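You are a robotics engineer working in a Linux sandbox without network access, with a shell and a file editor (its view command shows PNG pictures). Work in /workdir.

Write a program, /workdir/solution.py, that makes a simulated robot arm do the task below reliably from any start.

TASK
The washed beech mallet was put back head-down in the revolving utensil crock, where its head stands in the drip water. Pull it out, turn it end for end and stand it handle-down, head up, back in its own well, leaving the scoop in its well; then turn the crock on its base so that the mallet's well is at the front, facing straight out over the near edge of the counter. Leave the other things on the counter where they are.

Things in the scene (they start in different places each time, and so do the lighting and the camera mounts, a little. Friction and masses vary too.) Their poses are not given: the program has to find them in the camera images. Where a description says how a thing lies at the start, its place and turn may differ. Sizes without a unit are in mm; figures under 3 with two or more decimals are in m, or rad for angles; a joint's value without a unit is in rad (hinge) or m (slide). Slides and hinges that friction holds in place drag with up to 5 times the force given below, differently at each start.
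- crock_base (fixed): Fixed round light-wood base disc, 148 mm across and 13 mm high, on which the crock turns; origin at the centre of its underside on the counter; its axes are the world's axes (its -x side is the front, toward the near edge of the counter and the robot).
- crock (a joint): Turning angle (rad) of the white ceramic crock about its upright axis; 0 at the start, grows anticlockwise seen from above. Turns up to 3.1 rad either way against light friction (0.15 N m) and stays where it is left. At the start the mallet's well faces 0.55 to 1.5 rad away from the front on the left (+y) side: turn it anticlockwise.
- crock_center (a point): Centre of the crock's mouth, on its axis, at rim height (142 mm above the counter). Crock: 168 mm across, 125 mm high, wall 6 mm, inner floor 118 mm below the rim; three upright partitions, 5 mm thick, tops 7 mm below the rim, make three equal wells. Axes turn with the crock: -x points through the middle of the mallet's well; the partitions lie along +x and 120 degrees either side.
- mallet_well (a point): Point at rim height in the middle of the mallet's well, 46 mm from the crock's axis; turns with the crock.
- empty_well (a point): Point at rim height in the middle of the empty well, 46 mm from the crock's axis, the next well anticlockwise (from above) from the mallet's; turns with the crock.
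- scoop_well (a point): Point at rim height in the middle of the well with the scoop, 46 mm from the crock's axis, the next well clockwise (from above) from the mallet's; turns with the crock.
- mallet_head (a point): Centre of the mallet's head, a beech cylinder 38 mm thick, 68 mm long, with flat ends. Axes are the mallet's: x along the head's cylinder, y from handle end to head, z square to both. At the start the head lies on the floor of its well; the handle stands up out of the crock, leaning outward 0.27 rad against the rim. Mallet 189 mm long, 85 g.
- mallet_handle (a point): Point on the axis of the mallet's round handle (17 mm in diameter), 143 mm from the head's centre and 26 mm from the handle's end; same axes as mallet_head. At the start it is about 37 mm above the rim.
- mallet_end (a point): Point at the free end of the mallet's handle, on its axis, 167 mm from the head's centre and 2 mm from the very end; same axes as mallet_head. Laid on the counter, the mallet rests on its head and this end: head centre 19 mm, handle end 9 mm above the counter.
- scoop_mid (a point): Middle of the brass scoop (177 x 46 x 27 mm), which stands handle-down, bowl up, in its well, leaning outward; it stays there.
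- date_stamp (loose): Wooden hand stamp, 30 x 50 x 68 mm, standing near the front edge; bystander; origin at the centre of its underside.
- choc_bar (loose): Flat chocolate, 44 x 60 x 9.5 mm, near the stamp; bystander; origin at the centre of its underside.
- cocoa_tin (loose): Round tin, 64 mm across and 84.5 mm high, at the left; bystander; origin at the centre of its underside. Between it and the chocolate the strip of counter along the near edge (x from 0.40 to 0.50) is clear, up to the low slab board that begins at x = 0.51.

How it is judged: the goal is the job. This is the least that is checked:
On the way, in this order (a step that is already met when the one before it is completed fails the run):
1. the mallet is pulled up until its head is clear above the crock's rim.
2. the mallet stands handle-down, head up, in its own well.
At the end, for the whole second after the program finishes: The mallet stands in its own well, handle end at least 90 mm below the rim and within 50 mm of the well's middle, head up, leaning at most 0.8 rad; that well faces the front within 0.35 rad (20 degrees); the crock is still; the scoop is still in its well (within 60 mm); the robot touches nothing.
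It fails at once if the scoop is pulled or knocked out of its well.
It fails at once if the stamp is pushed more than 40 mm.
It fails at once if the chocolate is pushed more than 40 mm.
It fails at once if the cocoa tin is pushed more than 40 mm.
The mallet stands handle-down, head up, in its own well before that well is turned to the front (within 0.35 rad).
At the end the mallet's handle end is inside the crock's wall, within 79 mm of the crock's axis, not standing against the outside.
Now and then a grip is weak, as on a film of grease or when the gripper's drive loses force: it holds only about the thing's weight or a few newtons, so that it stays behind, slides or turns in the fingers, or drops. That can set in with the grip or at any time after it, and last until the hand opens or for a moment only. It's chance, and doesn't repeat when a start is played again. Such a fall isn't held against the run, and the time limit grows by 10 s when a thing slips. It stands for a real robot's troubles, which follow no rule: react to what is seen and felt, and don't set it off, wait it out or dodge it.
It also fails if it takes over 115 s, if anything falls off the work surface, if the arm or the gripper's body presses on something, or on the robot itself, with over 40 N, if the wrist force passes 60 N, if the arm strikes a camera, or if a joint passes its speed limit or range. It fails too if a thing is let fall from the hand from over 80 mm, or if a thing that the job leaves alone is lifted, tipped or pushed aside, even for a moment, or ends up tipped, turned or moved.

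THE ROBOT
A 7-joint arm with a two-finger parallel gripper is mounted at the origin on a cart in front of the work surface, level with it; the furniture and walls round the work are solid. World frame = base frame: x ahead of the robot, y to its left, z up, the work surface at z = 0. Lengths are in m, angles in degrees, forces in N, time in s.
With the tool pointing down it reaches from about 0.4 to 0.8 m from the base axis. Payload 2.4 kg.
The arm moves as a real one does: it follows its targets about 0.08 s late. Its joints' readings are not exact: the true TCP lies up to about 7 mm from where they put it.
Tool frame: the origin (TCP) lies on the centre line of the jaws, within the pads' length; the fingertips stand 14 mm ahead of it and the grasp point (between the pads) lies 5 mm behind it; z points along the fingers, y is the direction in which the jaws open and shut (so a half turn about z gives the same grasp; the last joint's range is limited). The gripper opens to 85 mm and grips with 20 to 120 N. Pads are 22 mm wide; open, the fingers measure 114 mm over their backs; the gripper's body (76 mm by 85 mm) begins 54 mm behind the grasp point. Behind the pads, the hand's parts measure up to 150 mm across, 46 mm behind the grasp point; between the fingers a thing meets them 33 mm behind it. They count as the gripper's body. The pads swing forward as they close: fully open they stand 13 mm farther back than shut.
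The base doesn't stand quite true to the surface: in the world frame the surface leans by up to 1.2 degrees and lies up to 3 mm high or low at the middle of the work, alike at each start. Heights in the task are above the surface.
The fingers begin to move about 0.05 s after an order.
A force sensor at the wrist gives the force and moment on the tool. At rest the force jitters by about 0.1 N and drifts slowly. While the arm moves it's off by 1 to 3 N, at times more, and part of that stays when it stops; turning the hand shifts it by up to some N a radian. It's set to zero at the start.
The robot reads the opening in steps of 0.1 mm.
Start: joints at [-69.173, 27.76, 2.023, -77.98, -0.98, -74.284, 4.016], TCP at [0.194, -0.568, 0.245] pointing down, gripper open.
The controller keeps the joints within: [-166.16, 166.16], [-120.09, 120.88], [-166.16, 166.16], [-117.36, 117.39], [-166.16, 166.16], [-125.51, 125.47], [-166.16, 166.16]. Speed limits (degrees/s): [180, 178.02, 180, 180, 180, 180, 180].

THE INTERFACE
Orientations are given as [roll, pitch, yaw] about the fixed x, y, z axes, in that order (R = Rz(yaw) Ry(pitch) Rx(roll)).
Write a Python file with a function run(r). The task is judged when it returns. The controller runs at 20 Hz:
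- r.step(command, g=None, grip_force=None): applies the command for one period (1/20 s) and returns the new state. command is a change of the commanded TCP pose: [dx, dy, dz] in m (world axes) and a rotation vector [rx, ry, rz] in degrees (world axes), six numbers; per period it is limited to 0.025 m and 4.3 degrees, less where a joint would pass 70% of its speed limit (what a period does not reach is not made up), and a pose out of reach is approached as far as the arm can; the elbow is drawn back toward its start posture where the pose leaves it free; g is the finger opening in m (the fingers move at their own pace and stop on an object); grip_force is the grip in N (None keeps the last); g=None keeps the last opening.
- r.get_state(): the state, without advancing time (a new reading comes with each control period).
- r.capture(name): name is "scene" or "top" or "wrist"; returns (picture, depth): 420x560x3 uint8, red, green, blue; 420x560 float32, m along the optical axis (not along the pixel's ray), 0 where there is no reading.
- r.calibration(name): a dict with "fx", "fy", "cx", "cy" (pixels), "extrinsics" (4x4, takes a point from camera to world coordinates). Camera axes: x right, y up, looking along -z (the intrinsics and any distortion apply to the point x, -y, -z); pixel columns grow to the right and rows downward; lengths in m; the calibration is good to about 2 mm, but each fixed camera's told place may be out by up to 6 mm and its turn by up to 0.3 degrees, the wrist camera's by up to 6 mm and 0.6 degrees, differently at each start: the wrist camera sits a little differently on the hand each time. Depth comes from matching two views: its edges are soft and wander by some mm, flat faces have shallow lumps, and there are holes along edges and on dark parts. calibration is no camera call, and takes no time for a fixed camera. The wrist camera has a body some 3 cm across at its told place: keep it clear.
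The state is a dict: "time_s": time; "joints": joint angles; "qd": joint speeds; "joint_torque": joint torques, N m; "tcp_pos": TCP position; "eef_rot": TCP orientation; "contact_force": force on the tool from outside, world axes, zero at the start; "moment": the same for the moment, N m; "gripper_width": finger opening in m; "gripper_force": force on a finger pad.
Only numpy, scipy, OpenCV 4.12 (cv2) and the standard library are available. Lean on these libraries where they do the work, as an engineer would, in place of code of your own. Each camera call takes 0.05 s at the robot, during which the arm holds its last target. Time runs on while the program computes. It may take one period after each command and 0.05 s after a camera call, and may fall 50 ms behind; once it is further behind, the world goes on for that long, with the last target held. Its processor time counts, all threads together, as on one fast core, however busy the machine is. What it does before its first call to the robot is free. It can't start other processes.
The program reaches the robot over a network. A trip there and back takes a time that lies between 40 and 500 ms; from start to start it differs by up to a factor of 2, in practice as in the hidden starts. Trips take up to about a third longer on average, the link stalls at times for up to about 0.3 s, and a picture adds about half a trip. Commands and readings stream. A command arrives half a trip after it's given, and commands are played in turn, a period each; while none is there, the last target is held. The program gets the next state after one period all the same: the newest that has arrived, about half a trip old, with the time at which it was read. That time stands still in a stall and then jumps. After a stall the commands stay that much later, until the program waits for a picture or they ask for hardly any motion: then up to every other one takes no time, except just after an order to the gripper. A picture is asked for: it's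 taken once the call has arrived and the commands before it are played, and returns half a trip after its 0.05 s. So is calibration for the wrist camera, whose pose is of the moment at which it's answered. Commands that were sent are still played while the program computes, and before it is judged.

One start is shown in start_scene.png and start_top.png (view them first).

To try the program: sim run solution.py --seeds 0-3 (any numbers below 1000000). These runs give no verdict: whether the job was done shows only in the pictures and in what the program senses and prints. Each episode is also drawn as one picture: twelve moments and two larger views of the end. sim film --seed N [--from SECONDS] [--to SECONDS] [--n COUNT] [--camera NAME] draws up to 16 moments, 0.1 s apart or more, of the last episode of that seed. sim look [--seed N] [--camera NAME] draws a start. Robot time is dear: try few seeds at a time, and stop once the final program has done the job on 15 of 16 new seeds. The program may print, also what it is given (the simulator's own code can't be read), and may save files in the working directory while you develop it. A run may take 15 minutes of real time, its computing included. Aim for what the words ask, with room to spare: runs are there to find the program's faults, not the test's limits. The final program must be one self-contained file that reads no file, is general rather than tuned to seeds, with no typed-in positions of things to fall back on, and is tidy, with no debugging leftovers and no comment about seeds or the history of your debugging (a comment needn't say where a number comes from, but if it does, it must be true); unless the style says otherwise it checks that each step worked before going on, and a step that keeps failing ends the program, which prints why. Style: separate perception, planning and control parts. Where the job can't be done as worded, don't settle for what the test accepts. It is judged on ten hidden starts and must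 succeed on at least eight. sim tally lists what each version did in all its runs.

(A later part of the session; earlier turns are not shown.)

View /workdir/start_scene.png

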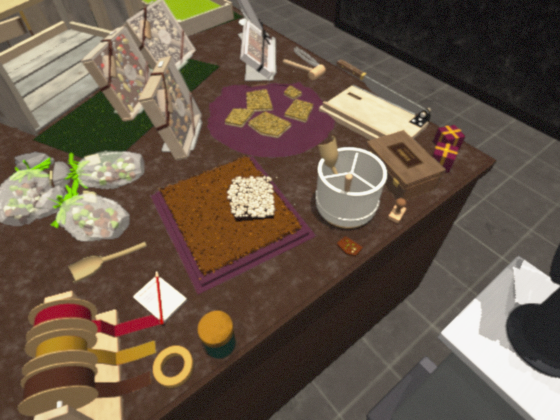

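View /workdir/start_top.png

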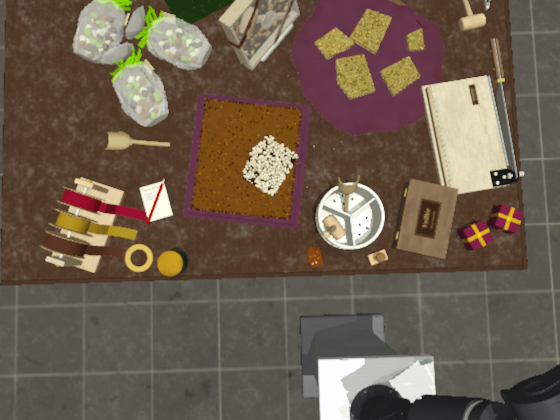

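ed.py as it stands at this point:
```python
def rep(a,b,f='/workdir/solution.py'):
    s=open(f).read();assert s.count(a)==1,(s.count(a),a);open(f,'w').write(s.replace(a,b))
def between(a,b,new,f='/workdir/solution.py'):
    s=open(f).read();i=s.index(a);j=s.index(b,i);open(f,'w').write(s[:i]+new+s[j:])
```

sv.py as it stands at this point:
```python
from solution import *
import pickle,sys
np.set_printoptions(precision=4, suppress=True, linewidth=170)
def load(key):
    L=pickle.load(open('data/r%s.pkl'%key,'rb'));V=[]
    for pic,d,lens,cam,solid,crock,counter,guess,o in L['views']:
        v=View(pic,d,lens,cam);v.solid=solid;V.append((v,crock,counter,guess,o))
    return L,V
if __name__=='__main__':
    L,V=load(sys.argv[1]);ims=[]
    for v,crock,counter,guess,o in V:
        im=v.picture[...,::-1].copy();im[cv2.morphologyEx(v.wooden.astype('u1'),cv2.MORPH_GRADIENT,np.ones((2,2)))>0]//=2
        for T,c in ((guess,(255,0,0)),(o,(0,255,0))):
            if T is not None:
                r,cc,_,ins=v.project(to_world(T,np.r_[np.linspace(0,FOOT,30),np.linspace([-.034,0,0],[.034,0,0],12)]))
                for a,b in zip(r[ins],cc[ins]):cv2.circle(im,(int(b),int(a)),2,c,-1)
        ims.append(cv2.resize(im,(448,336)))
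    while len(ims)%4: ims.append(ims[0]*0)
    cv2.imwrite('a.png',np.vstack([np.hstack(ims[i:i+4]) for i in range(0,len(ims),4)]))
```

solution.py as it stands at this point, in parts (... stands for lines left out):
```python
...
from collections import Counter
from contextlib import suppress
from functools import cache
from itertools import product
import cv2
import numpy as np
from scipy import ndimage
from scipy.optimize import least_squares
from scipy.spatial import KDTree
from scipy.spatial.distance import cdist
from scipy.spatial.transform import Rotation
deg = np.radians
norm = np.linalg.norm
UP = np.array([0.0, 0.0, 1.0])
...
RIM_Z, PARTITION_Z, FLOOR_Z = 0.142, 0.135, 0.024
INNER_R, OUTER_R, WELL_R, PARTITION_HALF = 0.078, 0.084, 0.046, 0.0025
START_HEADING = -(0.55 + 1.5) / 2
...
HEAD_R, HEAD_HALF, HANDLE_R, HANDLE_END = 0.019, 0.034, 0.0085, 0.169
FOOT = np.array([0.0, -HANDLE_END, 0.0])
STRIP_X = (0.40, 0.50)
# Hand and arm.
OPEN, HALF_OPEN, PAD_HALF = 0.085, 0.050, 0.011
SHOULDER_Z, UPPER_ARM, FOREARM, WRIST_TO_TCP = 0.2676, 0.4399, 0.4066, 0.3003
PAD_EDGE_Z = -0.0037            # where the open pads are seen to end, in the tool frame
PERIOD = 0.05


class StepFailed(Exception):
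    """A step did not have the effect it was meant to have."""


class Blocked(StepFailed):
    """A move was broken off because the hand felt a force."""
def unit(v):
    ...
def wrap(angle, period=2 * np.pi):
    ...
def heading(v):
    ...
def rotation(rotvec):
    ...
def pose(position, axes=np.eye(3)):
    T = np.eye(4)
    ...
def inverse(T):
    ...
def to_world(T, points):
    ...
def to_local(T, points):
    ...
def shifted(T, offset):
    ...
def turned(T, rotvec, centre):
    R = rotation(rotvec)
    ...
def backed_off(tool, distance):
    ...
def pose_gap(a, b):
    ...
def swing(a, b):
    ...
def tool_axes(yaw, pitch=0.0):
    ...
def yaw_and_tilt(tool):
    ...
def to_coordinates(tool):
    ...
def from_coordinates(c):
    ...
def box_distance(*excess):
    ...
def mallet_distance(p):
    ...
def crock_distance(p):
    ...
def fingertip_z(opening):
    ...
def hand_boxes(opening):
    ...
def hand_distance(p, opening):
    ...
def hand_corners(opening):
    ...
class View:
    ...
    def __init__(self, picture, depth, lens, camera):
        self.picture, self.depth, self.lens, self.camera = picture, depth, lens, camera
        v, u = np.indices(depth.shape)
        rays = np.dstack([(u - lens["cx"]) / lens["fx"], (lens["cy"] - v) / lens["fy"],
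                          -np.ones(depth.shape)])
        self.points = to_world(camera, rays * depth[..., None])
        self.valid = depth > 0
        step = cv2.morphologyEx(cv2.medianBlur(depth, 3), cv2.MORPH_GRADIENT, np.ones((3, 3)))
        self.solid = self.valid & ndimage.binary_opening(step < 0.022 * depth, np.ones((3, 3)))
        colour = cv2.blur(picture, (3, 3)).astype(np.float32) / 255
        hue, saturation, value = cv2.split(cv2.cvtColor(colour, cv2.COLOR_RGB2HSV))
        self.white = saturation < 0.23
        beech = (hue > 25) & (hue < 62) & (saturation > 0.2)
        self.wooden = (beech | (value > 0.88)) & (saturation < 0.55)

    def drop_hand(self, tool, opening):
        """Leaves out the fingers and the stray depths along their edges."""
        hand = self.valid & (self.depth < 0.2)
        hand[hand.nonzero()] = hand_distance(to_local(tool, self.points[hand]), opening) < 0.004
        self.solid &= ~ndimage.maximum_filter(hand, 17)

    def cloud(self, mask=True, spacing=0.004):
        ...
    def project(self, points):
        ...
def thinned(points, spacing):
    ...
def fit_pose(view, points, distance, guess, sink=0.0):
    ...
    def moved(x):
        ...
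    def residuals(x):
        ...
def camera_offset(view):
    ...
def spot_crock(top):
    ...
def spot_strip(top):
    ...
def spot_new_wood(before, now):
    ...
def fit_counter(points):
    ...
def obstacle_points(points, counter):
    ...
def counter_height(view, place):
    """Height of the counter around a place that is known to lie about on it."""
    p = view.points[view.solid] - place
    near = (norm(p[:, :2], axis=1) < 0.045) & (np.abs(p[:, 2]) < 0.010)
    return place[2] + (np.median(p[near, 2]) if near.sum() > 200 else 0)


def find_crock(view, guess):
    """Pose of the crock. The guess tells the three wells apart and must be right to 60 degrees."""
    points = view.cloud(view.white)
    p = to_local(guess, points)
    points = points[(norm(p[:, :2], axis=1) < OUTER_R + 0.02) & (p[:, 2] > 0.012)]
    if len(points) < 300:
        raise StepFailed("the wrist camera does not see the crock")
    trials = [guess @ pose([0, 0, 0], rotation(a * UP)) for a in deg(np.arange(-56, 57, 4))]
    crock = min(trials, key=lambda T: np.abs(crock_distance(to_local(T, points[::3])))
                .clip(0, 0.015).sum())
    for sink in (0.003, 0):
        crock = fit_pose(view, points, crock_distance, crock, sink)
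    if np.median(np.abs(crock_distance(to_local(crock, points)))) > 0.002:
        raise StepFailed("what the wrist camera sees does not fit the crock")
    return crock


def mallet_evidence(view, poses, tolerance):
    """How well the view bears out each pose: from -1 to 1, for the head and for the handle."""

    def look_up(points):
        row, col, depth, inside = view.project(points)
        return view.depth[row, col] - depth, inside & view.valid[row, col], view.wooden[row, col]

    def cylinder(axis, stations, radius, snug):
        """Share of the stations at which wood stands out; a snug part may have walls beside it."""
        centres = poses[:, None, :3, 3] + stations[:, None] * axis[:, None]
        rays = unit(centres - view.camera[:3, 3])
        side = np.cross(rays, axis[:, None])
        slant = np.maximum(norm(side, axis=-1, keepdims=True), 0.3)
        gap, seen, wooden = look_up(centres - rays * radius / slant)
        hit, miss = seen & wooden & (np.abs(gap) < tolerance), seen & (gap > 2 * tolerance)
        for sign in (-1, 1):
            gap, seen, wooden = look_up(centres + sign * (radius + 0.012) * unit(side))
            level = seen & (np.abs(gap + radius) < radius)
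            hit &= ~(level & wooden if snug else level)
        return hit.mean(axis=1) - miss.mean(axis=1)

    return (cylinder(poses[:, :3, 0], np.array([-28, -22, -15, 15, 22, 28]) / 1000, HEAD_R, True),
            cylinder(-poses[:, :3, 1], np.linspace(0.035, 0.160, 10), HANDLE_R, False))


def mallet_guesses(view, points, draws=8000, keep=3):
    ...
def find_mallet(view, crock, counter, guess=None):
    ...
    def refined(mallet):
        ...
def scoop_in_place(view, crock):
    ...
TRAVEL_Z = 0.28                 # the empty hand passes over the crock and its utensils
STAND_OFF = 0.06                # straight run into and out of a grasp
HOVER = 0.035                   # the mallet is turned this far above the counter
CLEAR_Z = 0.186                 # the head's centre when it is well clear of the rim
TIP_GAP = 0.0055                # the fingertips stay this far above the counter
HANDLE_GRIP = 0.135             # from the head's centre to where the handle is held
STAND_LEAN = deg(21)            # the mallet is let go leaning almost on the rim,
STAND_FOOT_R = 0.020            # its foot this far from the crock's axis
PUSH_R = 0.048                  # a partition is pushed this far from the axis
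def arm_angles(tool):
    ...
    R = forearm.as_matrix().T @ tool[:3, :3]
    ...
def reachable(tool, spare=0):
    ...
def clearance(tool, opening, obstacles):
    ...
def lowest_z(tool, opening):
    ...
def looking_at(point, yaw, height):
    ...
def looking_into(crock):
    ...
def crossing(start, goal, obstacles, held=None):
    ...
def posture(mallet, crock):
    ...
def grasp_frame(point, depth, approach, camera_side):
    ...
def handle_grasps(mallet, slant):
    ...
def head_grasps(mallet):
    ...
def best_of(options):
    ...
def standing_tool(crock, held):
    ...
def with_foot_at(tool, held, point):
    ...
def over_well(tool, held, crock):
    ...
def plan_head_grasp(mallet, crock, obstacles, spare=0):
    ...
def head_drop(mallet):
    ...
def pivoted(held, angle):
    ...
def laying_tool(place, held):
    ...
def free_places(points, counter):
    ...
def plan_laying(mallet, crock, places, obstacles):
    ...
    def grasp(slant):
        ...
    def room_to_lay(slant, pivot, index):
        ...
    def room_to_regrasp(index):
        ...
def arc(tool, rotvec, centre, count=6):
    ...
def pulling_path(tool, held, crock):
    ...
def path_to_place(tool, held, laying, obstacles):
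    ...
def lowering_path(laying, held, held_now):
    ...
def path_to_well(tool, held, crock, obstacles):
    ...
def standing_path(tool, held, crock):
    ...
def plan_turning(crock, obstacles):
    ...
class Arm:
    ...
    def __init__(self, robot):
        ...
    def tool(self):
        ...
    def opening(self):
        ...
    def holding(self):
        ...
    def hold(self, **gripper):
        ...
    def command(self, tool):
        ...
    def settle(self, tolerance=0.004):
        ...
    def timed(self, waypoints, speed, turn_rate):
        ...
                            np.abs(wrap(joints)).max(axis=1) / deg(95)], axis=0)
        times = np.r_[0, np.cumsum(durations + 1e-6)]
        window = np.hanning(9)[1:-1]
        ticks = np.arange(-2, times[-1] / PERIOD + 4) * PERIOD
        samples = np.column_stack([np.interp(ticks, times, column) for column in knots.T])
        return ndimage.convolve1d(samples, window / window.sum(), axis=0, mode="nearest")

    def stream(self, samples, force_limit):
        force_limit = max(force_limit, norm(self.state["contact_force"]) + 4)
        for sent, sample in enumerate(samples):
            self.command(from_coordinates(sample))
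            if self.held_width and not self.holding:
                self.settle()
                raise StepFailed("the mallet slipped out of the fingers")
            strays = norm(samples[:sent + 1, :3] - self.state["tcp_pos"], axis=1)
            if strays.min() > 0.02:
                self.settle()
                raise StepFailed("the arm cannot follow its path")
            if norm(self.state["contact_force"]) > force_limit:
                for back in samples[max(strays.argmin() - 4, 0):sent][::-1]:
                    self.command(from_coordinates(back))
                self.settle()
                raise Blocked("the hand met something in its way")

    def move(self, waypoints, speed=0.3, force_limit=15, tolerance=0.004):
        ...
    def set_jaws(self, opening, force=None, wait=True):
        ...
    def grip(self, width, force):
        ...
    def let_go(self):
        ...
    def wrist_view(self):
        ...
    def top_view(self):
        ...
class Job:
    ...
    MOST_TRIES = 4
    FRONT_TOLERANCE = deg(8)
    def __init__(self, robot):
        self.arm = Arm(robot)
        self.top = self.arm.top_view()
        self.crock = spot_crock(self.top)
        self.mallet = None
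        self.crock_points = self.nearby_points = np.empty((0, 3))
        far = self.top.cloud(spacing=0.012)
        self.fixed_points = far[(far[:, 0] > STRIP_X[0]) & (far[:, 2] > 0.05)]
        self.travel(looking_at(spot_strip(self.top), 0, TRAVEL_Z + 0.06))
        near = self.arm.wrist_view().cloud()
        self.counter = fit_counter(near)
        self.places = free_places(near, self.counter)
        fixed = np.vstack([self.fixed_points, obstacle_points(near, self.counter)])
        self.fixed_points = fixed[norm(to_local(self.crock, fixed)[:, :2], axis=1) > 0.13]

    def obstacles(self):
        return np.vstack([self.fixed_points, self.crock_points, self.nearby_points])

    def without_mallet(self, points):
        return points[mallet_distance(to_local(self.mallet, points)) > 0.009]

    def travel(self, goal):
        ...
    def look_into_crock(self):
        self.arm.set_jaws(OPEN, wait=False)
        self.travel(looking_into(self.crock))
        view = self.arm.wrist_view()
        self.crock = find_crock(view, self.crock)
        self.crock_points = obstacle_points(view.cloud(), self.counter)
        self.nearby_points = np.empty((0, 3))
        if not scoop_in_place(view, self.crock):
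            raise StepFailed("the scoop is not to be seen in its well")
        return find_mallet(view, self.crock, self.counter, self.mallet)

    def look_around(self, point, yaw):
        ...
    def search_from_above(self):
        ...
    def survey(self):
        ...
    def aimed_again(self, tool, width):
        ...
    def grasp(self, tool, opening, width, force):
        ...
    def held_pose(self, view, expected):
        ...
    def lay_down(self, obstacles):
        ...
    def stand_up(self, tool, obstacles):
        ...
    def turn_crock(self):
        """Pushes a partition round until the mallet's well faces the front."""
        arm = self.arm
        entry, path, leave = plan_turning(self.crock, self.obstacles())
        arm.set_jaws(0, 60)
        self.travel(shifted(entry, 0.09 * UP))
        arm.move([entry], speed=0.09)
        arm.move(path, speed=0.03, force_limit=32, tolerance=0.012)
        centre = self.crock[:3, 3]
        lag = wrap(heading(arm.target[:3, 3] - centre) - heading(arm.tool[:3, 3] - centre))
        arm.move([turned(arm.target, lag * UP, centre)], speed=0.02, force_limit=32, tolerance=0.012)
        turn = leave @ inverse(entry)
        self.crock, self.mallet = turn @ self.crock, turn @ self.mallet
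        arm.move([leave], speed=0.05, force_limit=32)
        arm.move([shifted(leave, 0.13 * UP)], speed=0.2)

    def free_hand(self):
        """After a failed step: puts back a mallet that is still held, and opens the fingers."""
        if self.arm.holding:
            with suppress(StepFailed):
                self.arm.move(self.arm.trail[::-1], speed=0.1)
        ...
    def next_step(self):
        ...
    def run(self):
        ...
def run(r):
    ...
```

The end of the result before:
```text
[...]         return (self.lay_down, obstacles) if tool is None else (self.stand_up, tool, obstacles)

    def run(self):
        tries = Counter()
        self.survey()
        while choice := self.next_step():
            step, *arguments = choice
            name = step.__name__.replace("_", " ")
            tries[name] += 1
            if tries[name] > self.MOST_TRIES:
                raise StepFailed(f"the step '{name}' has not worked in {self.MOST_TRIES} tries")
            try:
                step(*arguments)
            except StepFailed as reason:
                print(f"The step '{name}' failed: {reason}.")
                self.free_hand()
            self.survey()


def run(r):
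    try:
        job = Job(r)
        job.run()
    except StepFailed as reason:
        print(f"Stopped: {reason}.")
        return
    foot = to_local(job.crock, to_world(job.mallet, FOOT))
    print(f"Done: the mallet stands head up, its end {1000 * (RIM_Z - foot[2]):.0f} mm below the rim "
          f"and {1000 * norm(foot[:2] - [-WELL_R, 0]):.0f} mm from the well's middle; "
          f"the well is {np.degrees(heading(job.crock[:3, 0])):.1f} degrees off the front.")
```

```bash
cd /workdir; python3 - <<'E'
from ed import *
between('        arm.move(path, speed=0.03, force_limit=32','        arm.move([leave]','''        centre = self.crock[:3, 3]

        def ahead_of(tool):
            return wrap(heading(arm.tool[:3, 3] - centre) - heading(tool[:3, 3] - centre)) * UP

        try:
            arm.move(path, speed=0.03, force_limit=32, tolerance=0.012)
            further = turned(arm.target, -ahead_of(arm.target), centre)     # the arm gives under load
            arm.move([further], speed=0.02, force_limit=32, tolerance=0.012)
        finally:
            turn = ahead_of(path[0])
            self.crock, self.mallet = turned(self.crock, turn, centre), turned(self.mallet, turn, centre)
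''')
rep('''    def stream(self, samples, force_limit):
''','''    def stream(self, samples, force_limit):
        """Sends a timed path while watching the grip, the tracking and the force."""
''')
E
sim run solution.py --seeds 100-107
```

```text
seed 100: ran (59.15 s, 0.8 s of it while the program computed)
  peaks (forces smoothed over 0.04 s; joint_speed as a share of its limit): {'wrist_N': 11.65, 'joint_speed': 0.51}
  printed:
    Done: the mallet stands head up, its end 115 mm below the rim and 29 mm from the well's middle; the well is -2.1 degrees off the front.
seed 101: ran (75.56 s, 0.8 s of it while the program computed)
  peaks (forces smoothed over 0.04 s; joint_speed as a share of its limit): {'wrist_N': 10.55, 'joint_speed': 0.52}
  printed:
    The step 'lay down' failed: the mallet slipped out of the fingers.
    The step 'stand up' failed: the mallet slipped out of the fingers.
    Done: the mallet stands head up, its end 115 mm below the rim and 29 mm from the well's middle; the well is 0.4 degrees off the front.
seed 102: ran (56.46 s, 0.7 s of it while the program computed)
  peaks (forces smoothed over 0.04 s; joint_speed as a share of its limit): {'wrist_N': 10.76, 'joint_speed': 0.52}
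  printed:
    Done: the mallet stands head up, its end 115 mm below the rim and 30 mm from the well's middle; the well is -1.1 degrees off the front.
seed 103: ran (77.67 s, 2.38 s of it while the program computed)
  peaks (forces smoothed over 0.04 s; joint_speed as a share of its limit): {'wrist_N': 10.81, 'joint_speed': 0.52}
  printed:
    The step 'lay down' failed: there is no clear way to take the mallet and lay it on the counter.
    Stopped: the mallet is nowhere to be seen.
seed 104: ran (59.3 s, 0.78 s of it while the program computed)
  peaks (forces smoothed over 0.04 s; joint_speed as a share of its limit): {'wrist_N': 6.22, 'joint_speed': 0.51}
  printed:
    Done: the mallet stands head up, its end 116 mm below the rim and 29 mm from the well's middle; the well is -1.1 degrees off the front.
seed 105: ran (58.13 s, 0.84 s of it while the program computed)
  peaks (forces smoothed over 0.04 s; joint_speed as a share of its limit): {'wrist_N': 10.81, 'joint_speed': 0.52}
  printed:
    Done: the mallet stands head up, its end 116 mm below the rim and 29 mm from the well's middle; the well is 0.4 degrees off the front.
seed 106: ran (58.31 s, 0.75 s of it while the program computed)
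  peaks (forces smoothed over 0.04 s; joint_speed as a share of its limit): {'wrist_N': 6.52, 'joint_speed': 0.5}
  printed:
    Done: the mallet stands head up, its end 116 mm below the rim and 30 mm from the well's middle; the well is 0.1 degrees off the front.
seed 107: ran (58.36 s, 0.72 s of it while the program computed)
  peaks (forces smoothed over 0.04 s; joint_speed as a share of its limit): {'wrist_N': 13.54, 'joint_speed': 0.52}
  printed:
    Done: the mallet stands head up, its end 116 mm below the rim and 30 mm from the well's middle; the well is -0.7 degrees off the front.
seed 100 drawn, picture: /workdir/pics/film_37_100.png
seed 101 drawn, picture: /workdir/pics/film_37_101.png
seed 102 drawn, picture: /workdir/pics/film_37_102.png
seed 103 drawn, picture: /workdir/pics/film_37_103.png
seed 104 drawn, picture: /workdir/pics/film_37_104.png
seed 105 drawn, picture: /workdir/pics/film_37_105.png
seed 106 drawn, picture: /workdir/pics/film_37_106.png
seed 107 drawn, picture: /workdir/pics/film_37_107.png
8 run
```

View /workdir/pics/film_37_103.png

View /workdir/pics/film_37_101.png

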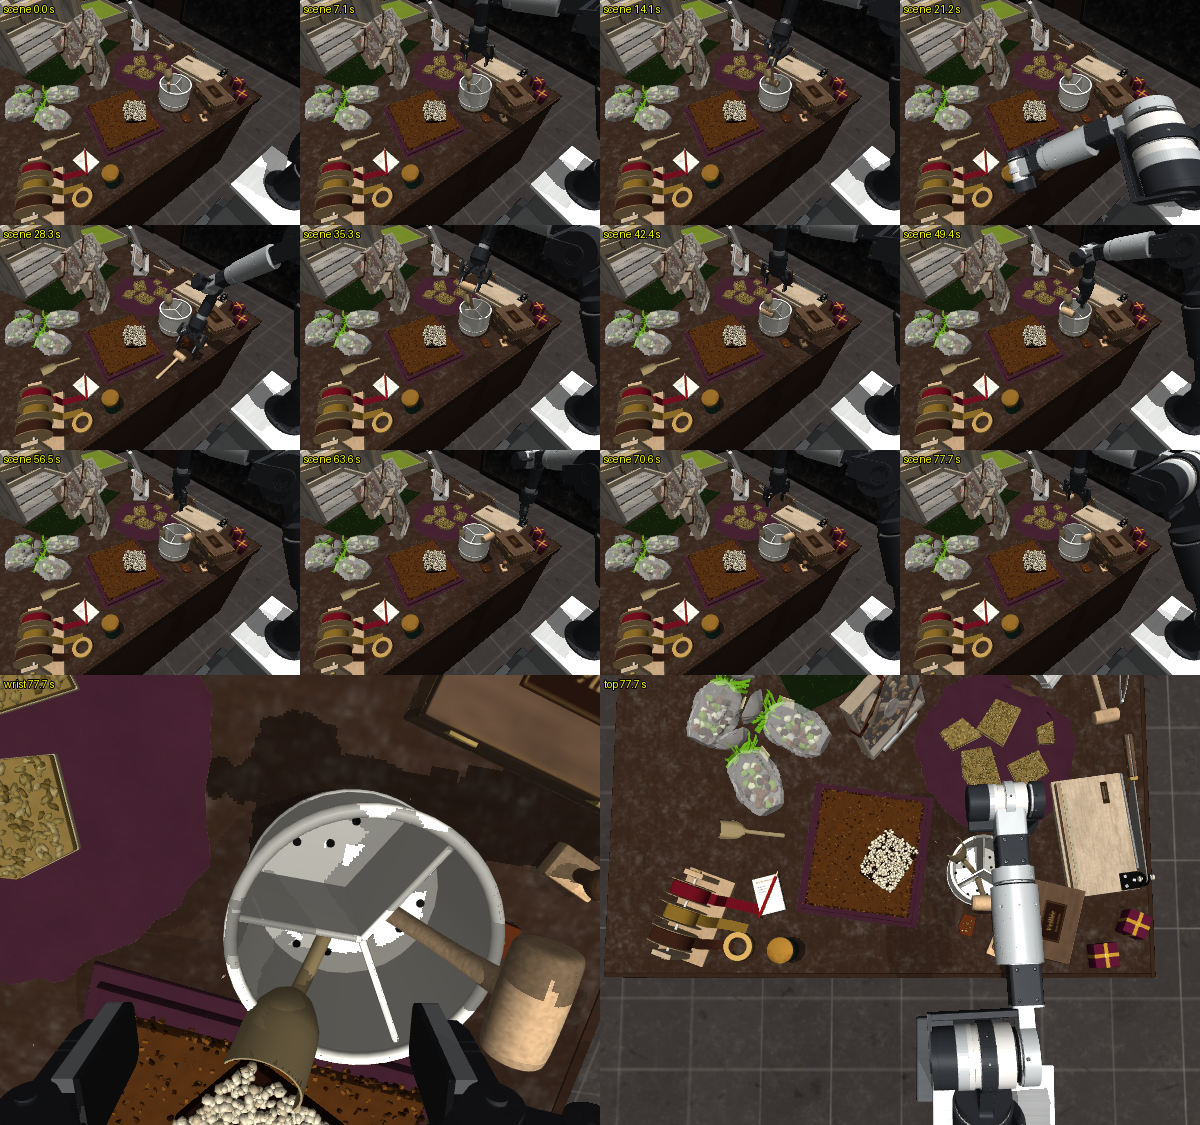

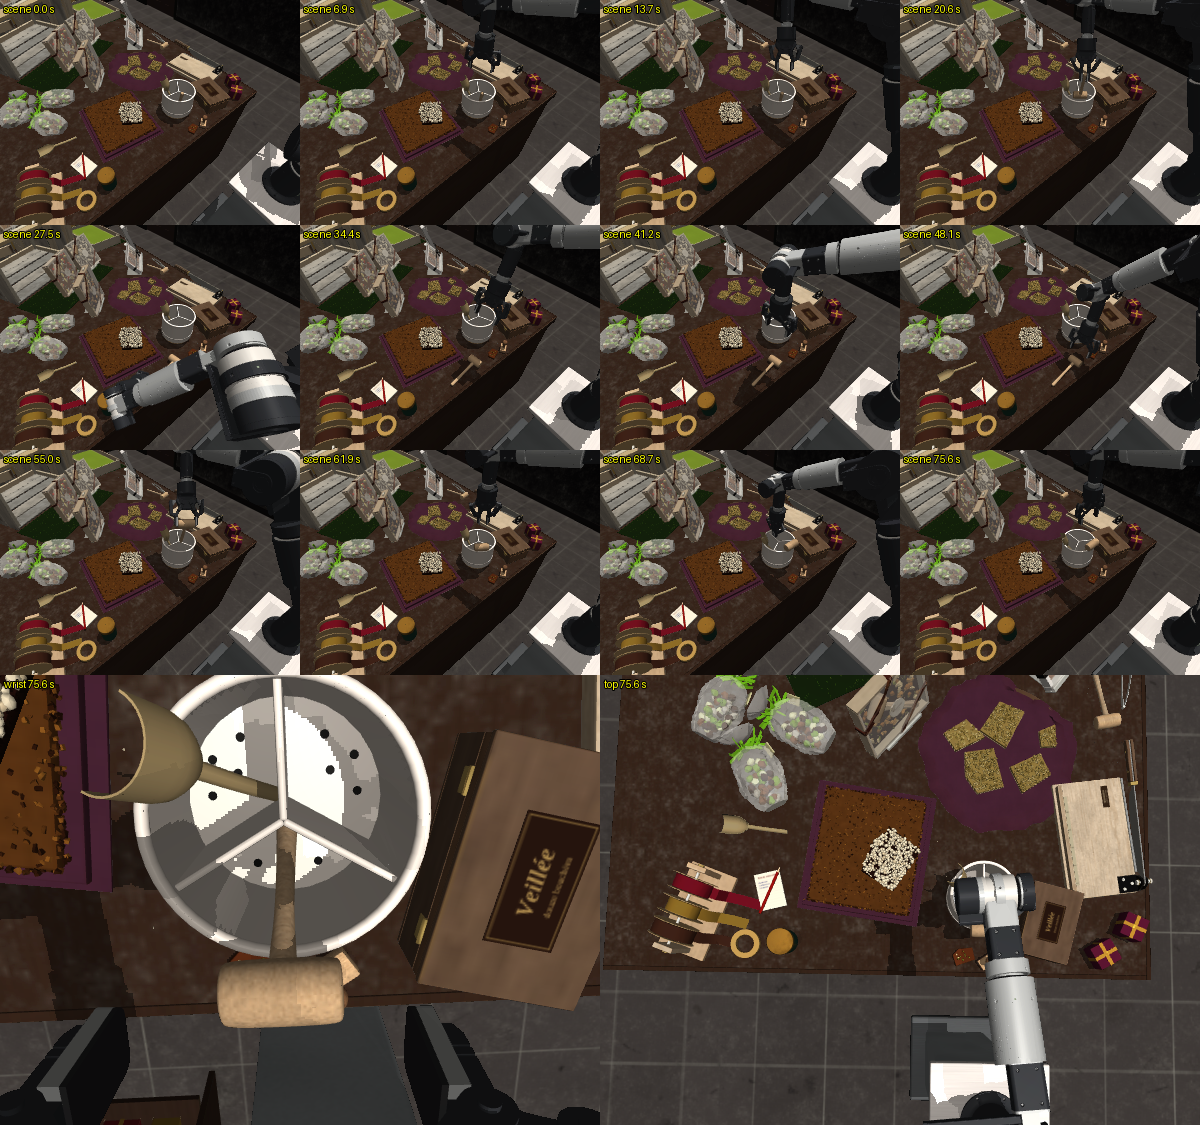

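```bash
cd /workdir; cat solution.py tail.py > dbg.py; echo VERB=False >> dbg.py; sim run dbg.py --seeds 103 > o.txt; sed 's/array//g' o.txt| cut -c1-220; python3 sv.py $(grep -o 'key [0-9]*' o.txt | cut -c5-)
```

View /workdir/a.png

```text
seed 103: ran (70.49 s, 1.2 s of it while the program computed)
  peaks (forces smoothed over 0.04 s; joint_speed as a share of its limit): {'wrist_N': 10.7, 'joint_speed': 0.52}
  printed:
    key 456407
    0.5 camera_offset (0.01s) [-0.0018  0.0025  0.    ]
    4.8 fit_counter (0.01s) (([0.   , 0.   , 0.001]), ([ 0.0073, -0.0166,  0.9998]))
    4.8 free_places (0.02s) 503
    7.2 find_crock (0.12s) (([ 0.6495,  0.047 , -0.0007]), ([ 0.0063, -0.0229,  0.9997]), '-68.8')
    7.3 find_mallet (0.18s) ('head', ([0.635 , 0.0871, 0.0419]), 'y', ([ 0.093 , -0.2339, -0.9678]), 'xz 0.01', 'head down', 'footC', ([-0.09  ,  0.0012,  0.2041]), ([1., 1.]), None)
    7.3 plan_laying (0.02s) (None, ([-0.1717,  0.4765, -0.8623]), ([0.4623, 0.1616, 0.0003]), ([ 0.1392, -0.9903,  0.    ]), np.float64(0.0))
    13.6 find_mallet (0.06s) ('head', ([0.635 , 0.0843, 0.187 ]), 'y', ([ 0.0947, -0.2414, -0.9658]), 'xz 0.01', 'lying', 'footC', ([-0.0922,  0.0006,  0.3488]), ([1. , 0.9]), ([ 0.0008, -0.0012,  0.0003]))
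    18.6 find_mallet (0.06s) ('head', ([0.4626, 0.1616, 0.0578]), 'y', ([ 0.1368, -0.9906,  0.0043]), 'xz 0.01', 'lying', 'footC', ([-0.3402, -0.0938,  0.05  ]), ([1. , 0.9]), ([-0.    ,  0.    , -0.0005]))
    18.6 counter_height (0.03s) -0.0017
    24.5 find_crock (0.10s) (([ 0.649 ,  0.0458, -0.0008]), ([ 0.0073, -0.0173,  0.9998]), '-71.4')
    24.5 find_mallet (0.06s) ('head', ([0.464 , 0.1659, 0.0201]), 'y', ([ 0.1558, -0.9866,  0.0478]), 'xz 0.00', 'lying', 'footC', ([-0.3395, -0.1086,  0.0064]), ([0.8333, 0.5   ]), ([0.0017, 0.0043, 0.0026]))
    28.6 find_mallet (0.06s) ('head', ([0.4667, 0.1642, 0.0184]), 'y', ([ 0.1514, -0.9869,  0.0552]), 'xz -0.00', 'lying', 'footC', ([-0.3368, -0.1059,  0.0035]), ([1. , 0.8]), ([ 0.0027, -0.0017, -0.0017]))
    28.6 counter_height (0.03s) 0.0000
    35.9 find_mallet (0.07s) ('head', ([0.6192, 0.1359, 0.3256]), 'y', ([-0.1063,  0.3195,  0.9416]), 'xz -0.00', 'lying', 'footC', ([-0.0412,  0.0001,  0.1666]), ([1. , 0.7]), ([ 0.0001,  0.0003, -0.0004]))
    42.6 find_crock (0.10s) (([ 0.6494,  0.0472, -0.0005]), ([ 0.0031, -0.0199,  0.9998]), '-129.3')
    42.7 find_mallet (0.06s) ('head', ([0.6207, 0.1274, 0.1794]), 'y', ([-0.1296,  0.3696,  0.9201]), 'xz -0.00', 'standing', 'footC', ([-0.0097, -0.0169,  0.0241]), ([1. , 0.8]), ([-0.0038,  0.0087, -0.0077]))
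    58.1 find_crock (0.14s) (([ 0.6507,  0.0473, -0.0005]), ([-0.0011, -0.0166,  0.9999]), '-59.8')
    58.3 find_mallet (0.51s) None
    62.9 find_mallet (0.55s) None
    65.4 find_mallet (0.72s) None
    69.1 find_mallet (0.58s) None
    Stopped: the mallet is nowhere to be seen.
seed 103 drawn, picture: /workdir/pics/film_38_103.png
1 run
```

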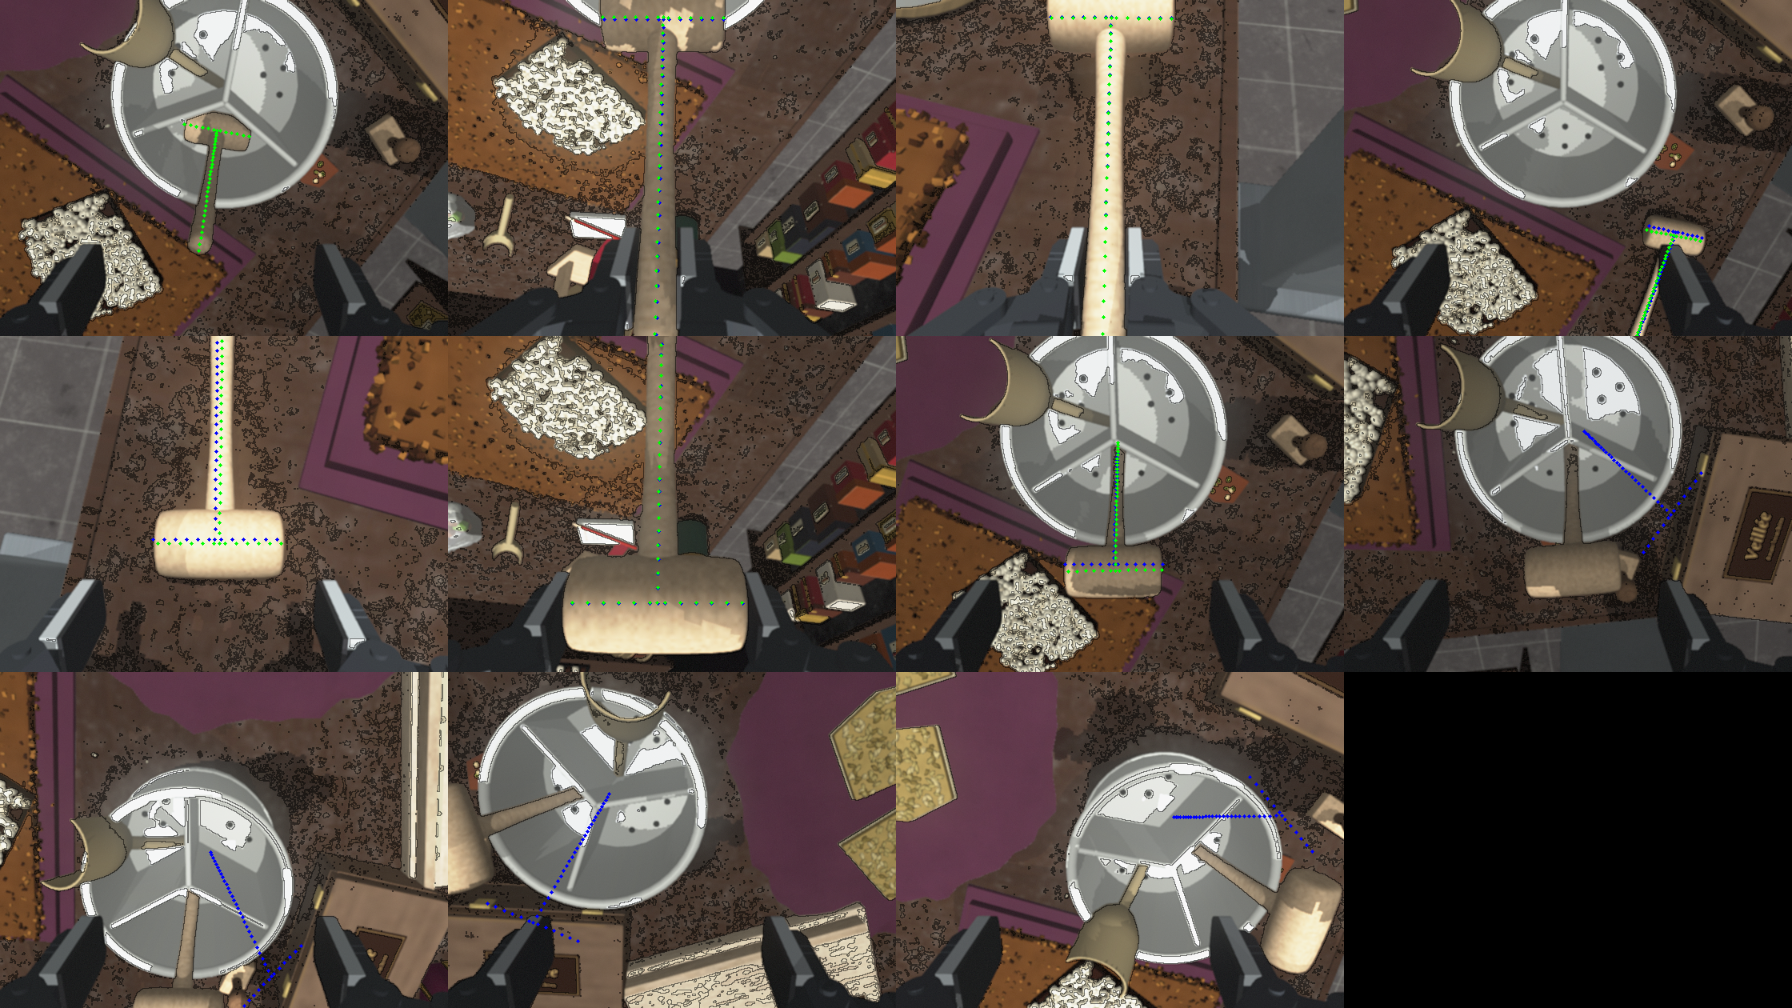

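```bash
cd /workdir; python3 - <<'E'
from ed import *
between('def find_crock','def mallet_evidence','''def on_partitions(view, crock):
    """Turns a crock pose about its axis, by at most 60 degrees, onto the partitions' top edges."""
    x, y, z = to_local(crock, view.points[view.valid & view.white]).T
    edges = (np.abs(np.hypot(x, y) - 0.047) < 0.020) & (z > PARTITION_Z - 0.018) & (z < RIM_Z)
    spokes = np.exp(3j * np.arctan2(y[edges], x[edges]))
    if len(spokes) < 100 or abs(spokes.mean()) < 0.6:
        raise StepFailed("the crock's partitions are not to be seen")
    return crock @ pose([0, 0, 0], rotation(np.angle(spokes.mean()) / 3 * UP))


def find_crock(view, guess):
    """Pose of the crock. The guess tells the three wells apart and must be right to 60 degrees."""
    points = view.cloud(view.white)
    p = to_local(guess, points)
    points = points[(norm(p[:, :2], axis=1) < OUTER_R + 0.02) & (p[:, 2] > 0.012)]
    if len(points) < 300:
        raise StepFailed("the wrist camera does not see the crock")
    crock = guess
    for sink in (0.003, 0.003, 0):
        crock = on_partitions(view, fit_pose(view, points, crock_distance, crock, sink))
    if np.median(np.abs(crock_distance(to_local(crock, points)))) > 0.002:
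        raise StepFailed("what the wrist camera sees does not fit the crock")
    turn = heading(crock[:3, 0]) - heading(guess[:3, 0])
    return crock @ pose([0, 0, 0], rotation((wrap(turn, deg(120)) - turn) * UP))


''')
E
cat > reg2.py <<'E'
from sv import *
import glob
rng=np.random.default_rng(1)
hsv=lambda c:cv2.cvtColor(np.float32(c)[None,None]/255,cv2.COLOR_RGB2HSV)[0,0,:2].round(2)
for f in sorted(glob.glob('data/r*')):
    L,V=load(f[6:-4]);out=[]
    for i,(v,crock,counter,g,o) in enumerate(V):
        c=to_local(crock,v.camera[:3,3])
        if norm(c[:2])>.04 or v.camera[2,2]<.9: continue
        hs=[]
        for k in range(3):
            gg=pose(np.r_[crock[:2,3]+rng.uniform(-.014,.014,2),0],rotation((heading(crock[:3,0])+rng.uniform(-.6,.6))*UP))
            try: T=find_crock(v,gg);hs.append(np.degrees(heading(T[:3,0])))
            except StepFailed as e: print(e)
        x,y,z=to_local(T,v.points[v.valid&v.white]).T;e=(np.abs(np.hypot(x,y)-.047)<.02)&(z>.117)&(z<RIM_Z)
        out.append('%.1f~%.1f(n%d %.2f)'%(hs[0],np.ptp(hs),e.sum(),abs(np.exp(3j*np.arctan2(y,x)[e]).mean())))
    v,crock,counter,g,o=V[0];P=v.points[v.solid];C=v.picture[v.solid];ok=C.max(1)<220
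    w=np.median(C[ok&(abs(crock_distance(to_local(crock,P)))<.002)&(P[:,2]>.06)],0);m=np.median(C[ok&(abs(mallet_distance(to_local(o,P)))<.002)],0);t=np.median(C[abs(to_local(counter,P)[:,2])<.002],0)
    print(f,*out);print('     wall',hsv(w),'wood',hsv(m),'table',hsv(t),'balanced',hsv(m/w*100),hsv(t/w*100))
E
python3 reg2.py
```

```text
data/r444288.pkl
     wall [37.5   0.08] wood [32.57  0.28] table [20.87  0.36] balanced [32.15  0.22] [18.47  0.31]
data/r445571.pkl
     wall [37.89  0.17] wood [31.36  0.38] table [22.    0.43] balanced [30.03  0.26] [17.12  0.31]
data/r446679.pkl -63.8~0.0(n1544 0.96) -63.5~0.0(n1550 0.97) -63.6~0.0(n1620 0.96) 2.0~0.0(n1586 0.97)
     wall [42.    0.12] wood [32.2   0.35] table [23.57  0.41] balanced [30.04  0.26] [19.94  0.33]
data/r454458.pkl
     wall [36.    0.05] wood [34.29  0.3 ] table [22.5   0.37] balanced [34.73  0.27] [21.66  0.34]
data/r456337.pkl
     wall [42.    0.08] wood [32.43  0.32] table [23.08  0.37] balanced [30.9   0.26] [20.04  0.31]
data/r456407.pkl -69.8~0.0(n1919 0.76)
     wall [75.    0.04] wood [34.    0.26] table [20.87  0.32] balanced [29.58  0.24] [16.88  0.3 ]
data/r459282.pkl
     wall [42.86  0.12] wood [32.4   0.36] table [22.86  0.38] balanced [30.13  0.27] [17.89  0.3 ]
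data/r470134.pkl
     wall [37.14  0.15] wood [30.    0.35] table [22.5   0.37] balanced [27.99  0.23] [17.18  0.26]
data/r470347.pkl
     wall [67.5   0.06] wood [33.53  0.29] table [20.    0.33] balanced [27.77  0.25] [13.63  0.29]
data/r471462.pkl
     wall [60.    0.07] wood [31.2   0.31] table [20.    0.37] balanced [25.3   0.26] [14.2   0.33]
data/r471599.pkl
     wall [45.   0.1] wood [33.91  0.31] table [22.11  0.37] balanced [31.19  0.23] [17.4  0.3]
data/r472333.pkl -41.6~0.0(n1641 0.95)
     wall [48.    0.05] wood [31.76  0.3 ] table [21.6   0.37] balanced [29.73  0.27] [19.04  0.33]
```

```bash
cd /workdir; python3 - <<'E'
from ed import *
between('        hue, saturation, value =','    def drop_hand','''        self.hue, self.saturation, self.value = cv2.split(cv2.cvtColor(colour, cv2.COLOR_RGB2HSV))
        self.white = self.saturation < 0.25
        self.mark_wood(USUAL_TINT)

    def mark_wood(self, tint):
        """Marks what may be beech, given the saturation that white has in this light."""
        beech = (self.hue > 25) & (self.hue < 62) & (self.saturation > tint + 0.09)
        self.wooden = (beech | (self.value > 0.88)) & (self.saturation < 0.55)

''')
rep('PERIOD = 0.05\n','PERIOD = 0.05\nUSUAL_TINT = 0.1                # saturation of white in the pictures, until it is measured\n')
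rep('def mallet_evidence','''def light_tint(view, crock):
    """Saturation of the white crock where it is not overexposed."""
    plain = view.solid & view.white & (view.value < 0.88)
    on_crock = np.abs(crock_distance(to_local(crock, view.points[plain]))) < 0.002
    return np.median(view.saturation[plain][on_crock]) if on_crock.any() else USUAL_TINT


def mallet_evidence''')
s=open('solution.py').read();i=s.index('class Job')
s=s[:i]+s[i:].replace('self.arm.wrist_view()','self.look()').replace('arm.wrist_view()','self.look()');open('solution.py','w').write(s)
rep('''    def obstacles(self):''','''    def look(self):
        view = self.arm.wrist_view()
        view.mark_wood(self.tint)
        return view

    def obstacles(self):''')
rep('''        self.mallet = None
''','''        self.mallet, self.tint = None, USUAL_TINT
''')
rep('''        self.crock = find_crock(view, self.crock)
''','''        self.crock = find_crock(view, self.crock)
        self.tint = light_tint(view, self.crock)
        view.mark_wood(self.tint)
''')
rep('norm(c[:2])>.04','norm(c[:2])>.08','reg2.py')
rep("        out.append('%.1f~","        v.mark_wood(light_tint(v,T));mm=find_mallet(v,T,counter);out.append('--' if mm is None else posture(mm,T)[:4]+'%.1f'%sum(mallet_evidence(v,mm[None],.005))[0])\n        out.append('%.1f~",'reg2.py')
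E
python3 reg2.py | grep -v wall
```

```text
data/r444288.pkl head2.0 -38.4~0.0(n2160 0.71) lyin2.0 -38.6~0.0(n1877 0.81) stan1.9 -38.5~0.0(n1832 0.76) stan1.9 -0.6~0.0(n1891 0.76)
data/r445571.pkl head2.0 -62.1~0.0(n1807 0.97) lyin1.9 -62.1~0.0(n1729 0.99) stan1.8 -62.0~0.0(n1692 0.99) stan1.9 -0.5~0.0(n1730 0.99)
data/r446679.pkl head2.0 -63.7~0.0(n1605 0.96) lyin1.7 -63.8~0.0(n1549 0.95) lyin1.7 -63.7~0.0(n1627 0.96) lyin1.7 -63.5~0.0(n1560 0.96) stan1.8 -63.6~0.0(n1617 0.95) stan1.9 2.0~0.0(n1612 0.95)
data/r454458.pkl head2.0 -49.1~0.0(n1770 0.94) lyin2.0 -49.0~0.0(n1719 0.98) stan1.9 -49.1~0.0(n1646 0.97) stan1.9 1.4~0.0(n1753 0.95)
data/r456337.pkl head2.0 -40.6~0.0(n1770 0.94) lyin1.6 -40.7~0.0(n1670 0.97) -- -40.8~0.0(n1694 0.96) stan1.9 -40.8~0.0(n1718 0.95) stan1.9 1.0~0.0(n1679 0.94)
the crock's partitions are not to be seen
the crock's partitions are not to be seen
the crock's partitions are not to be seen
Traceback (most recent call last):
  File "/workdir/reg2.py", line 17, in <module>
    out.append('%.1f~%.1f(n%d %.2f)'%(hs[0],np.ptp(hs),e.sum(),abs(np.exp(3j*np.arctan2(y,x)[e]).mean())))
                                      ~~^^^
IndexError: list index out of range
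```

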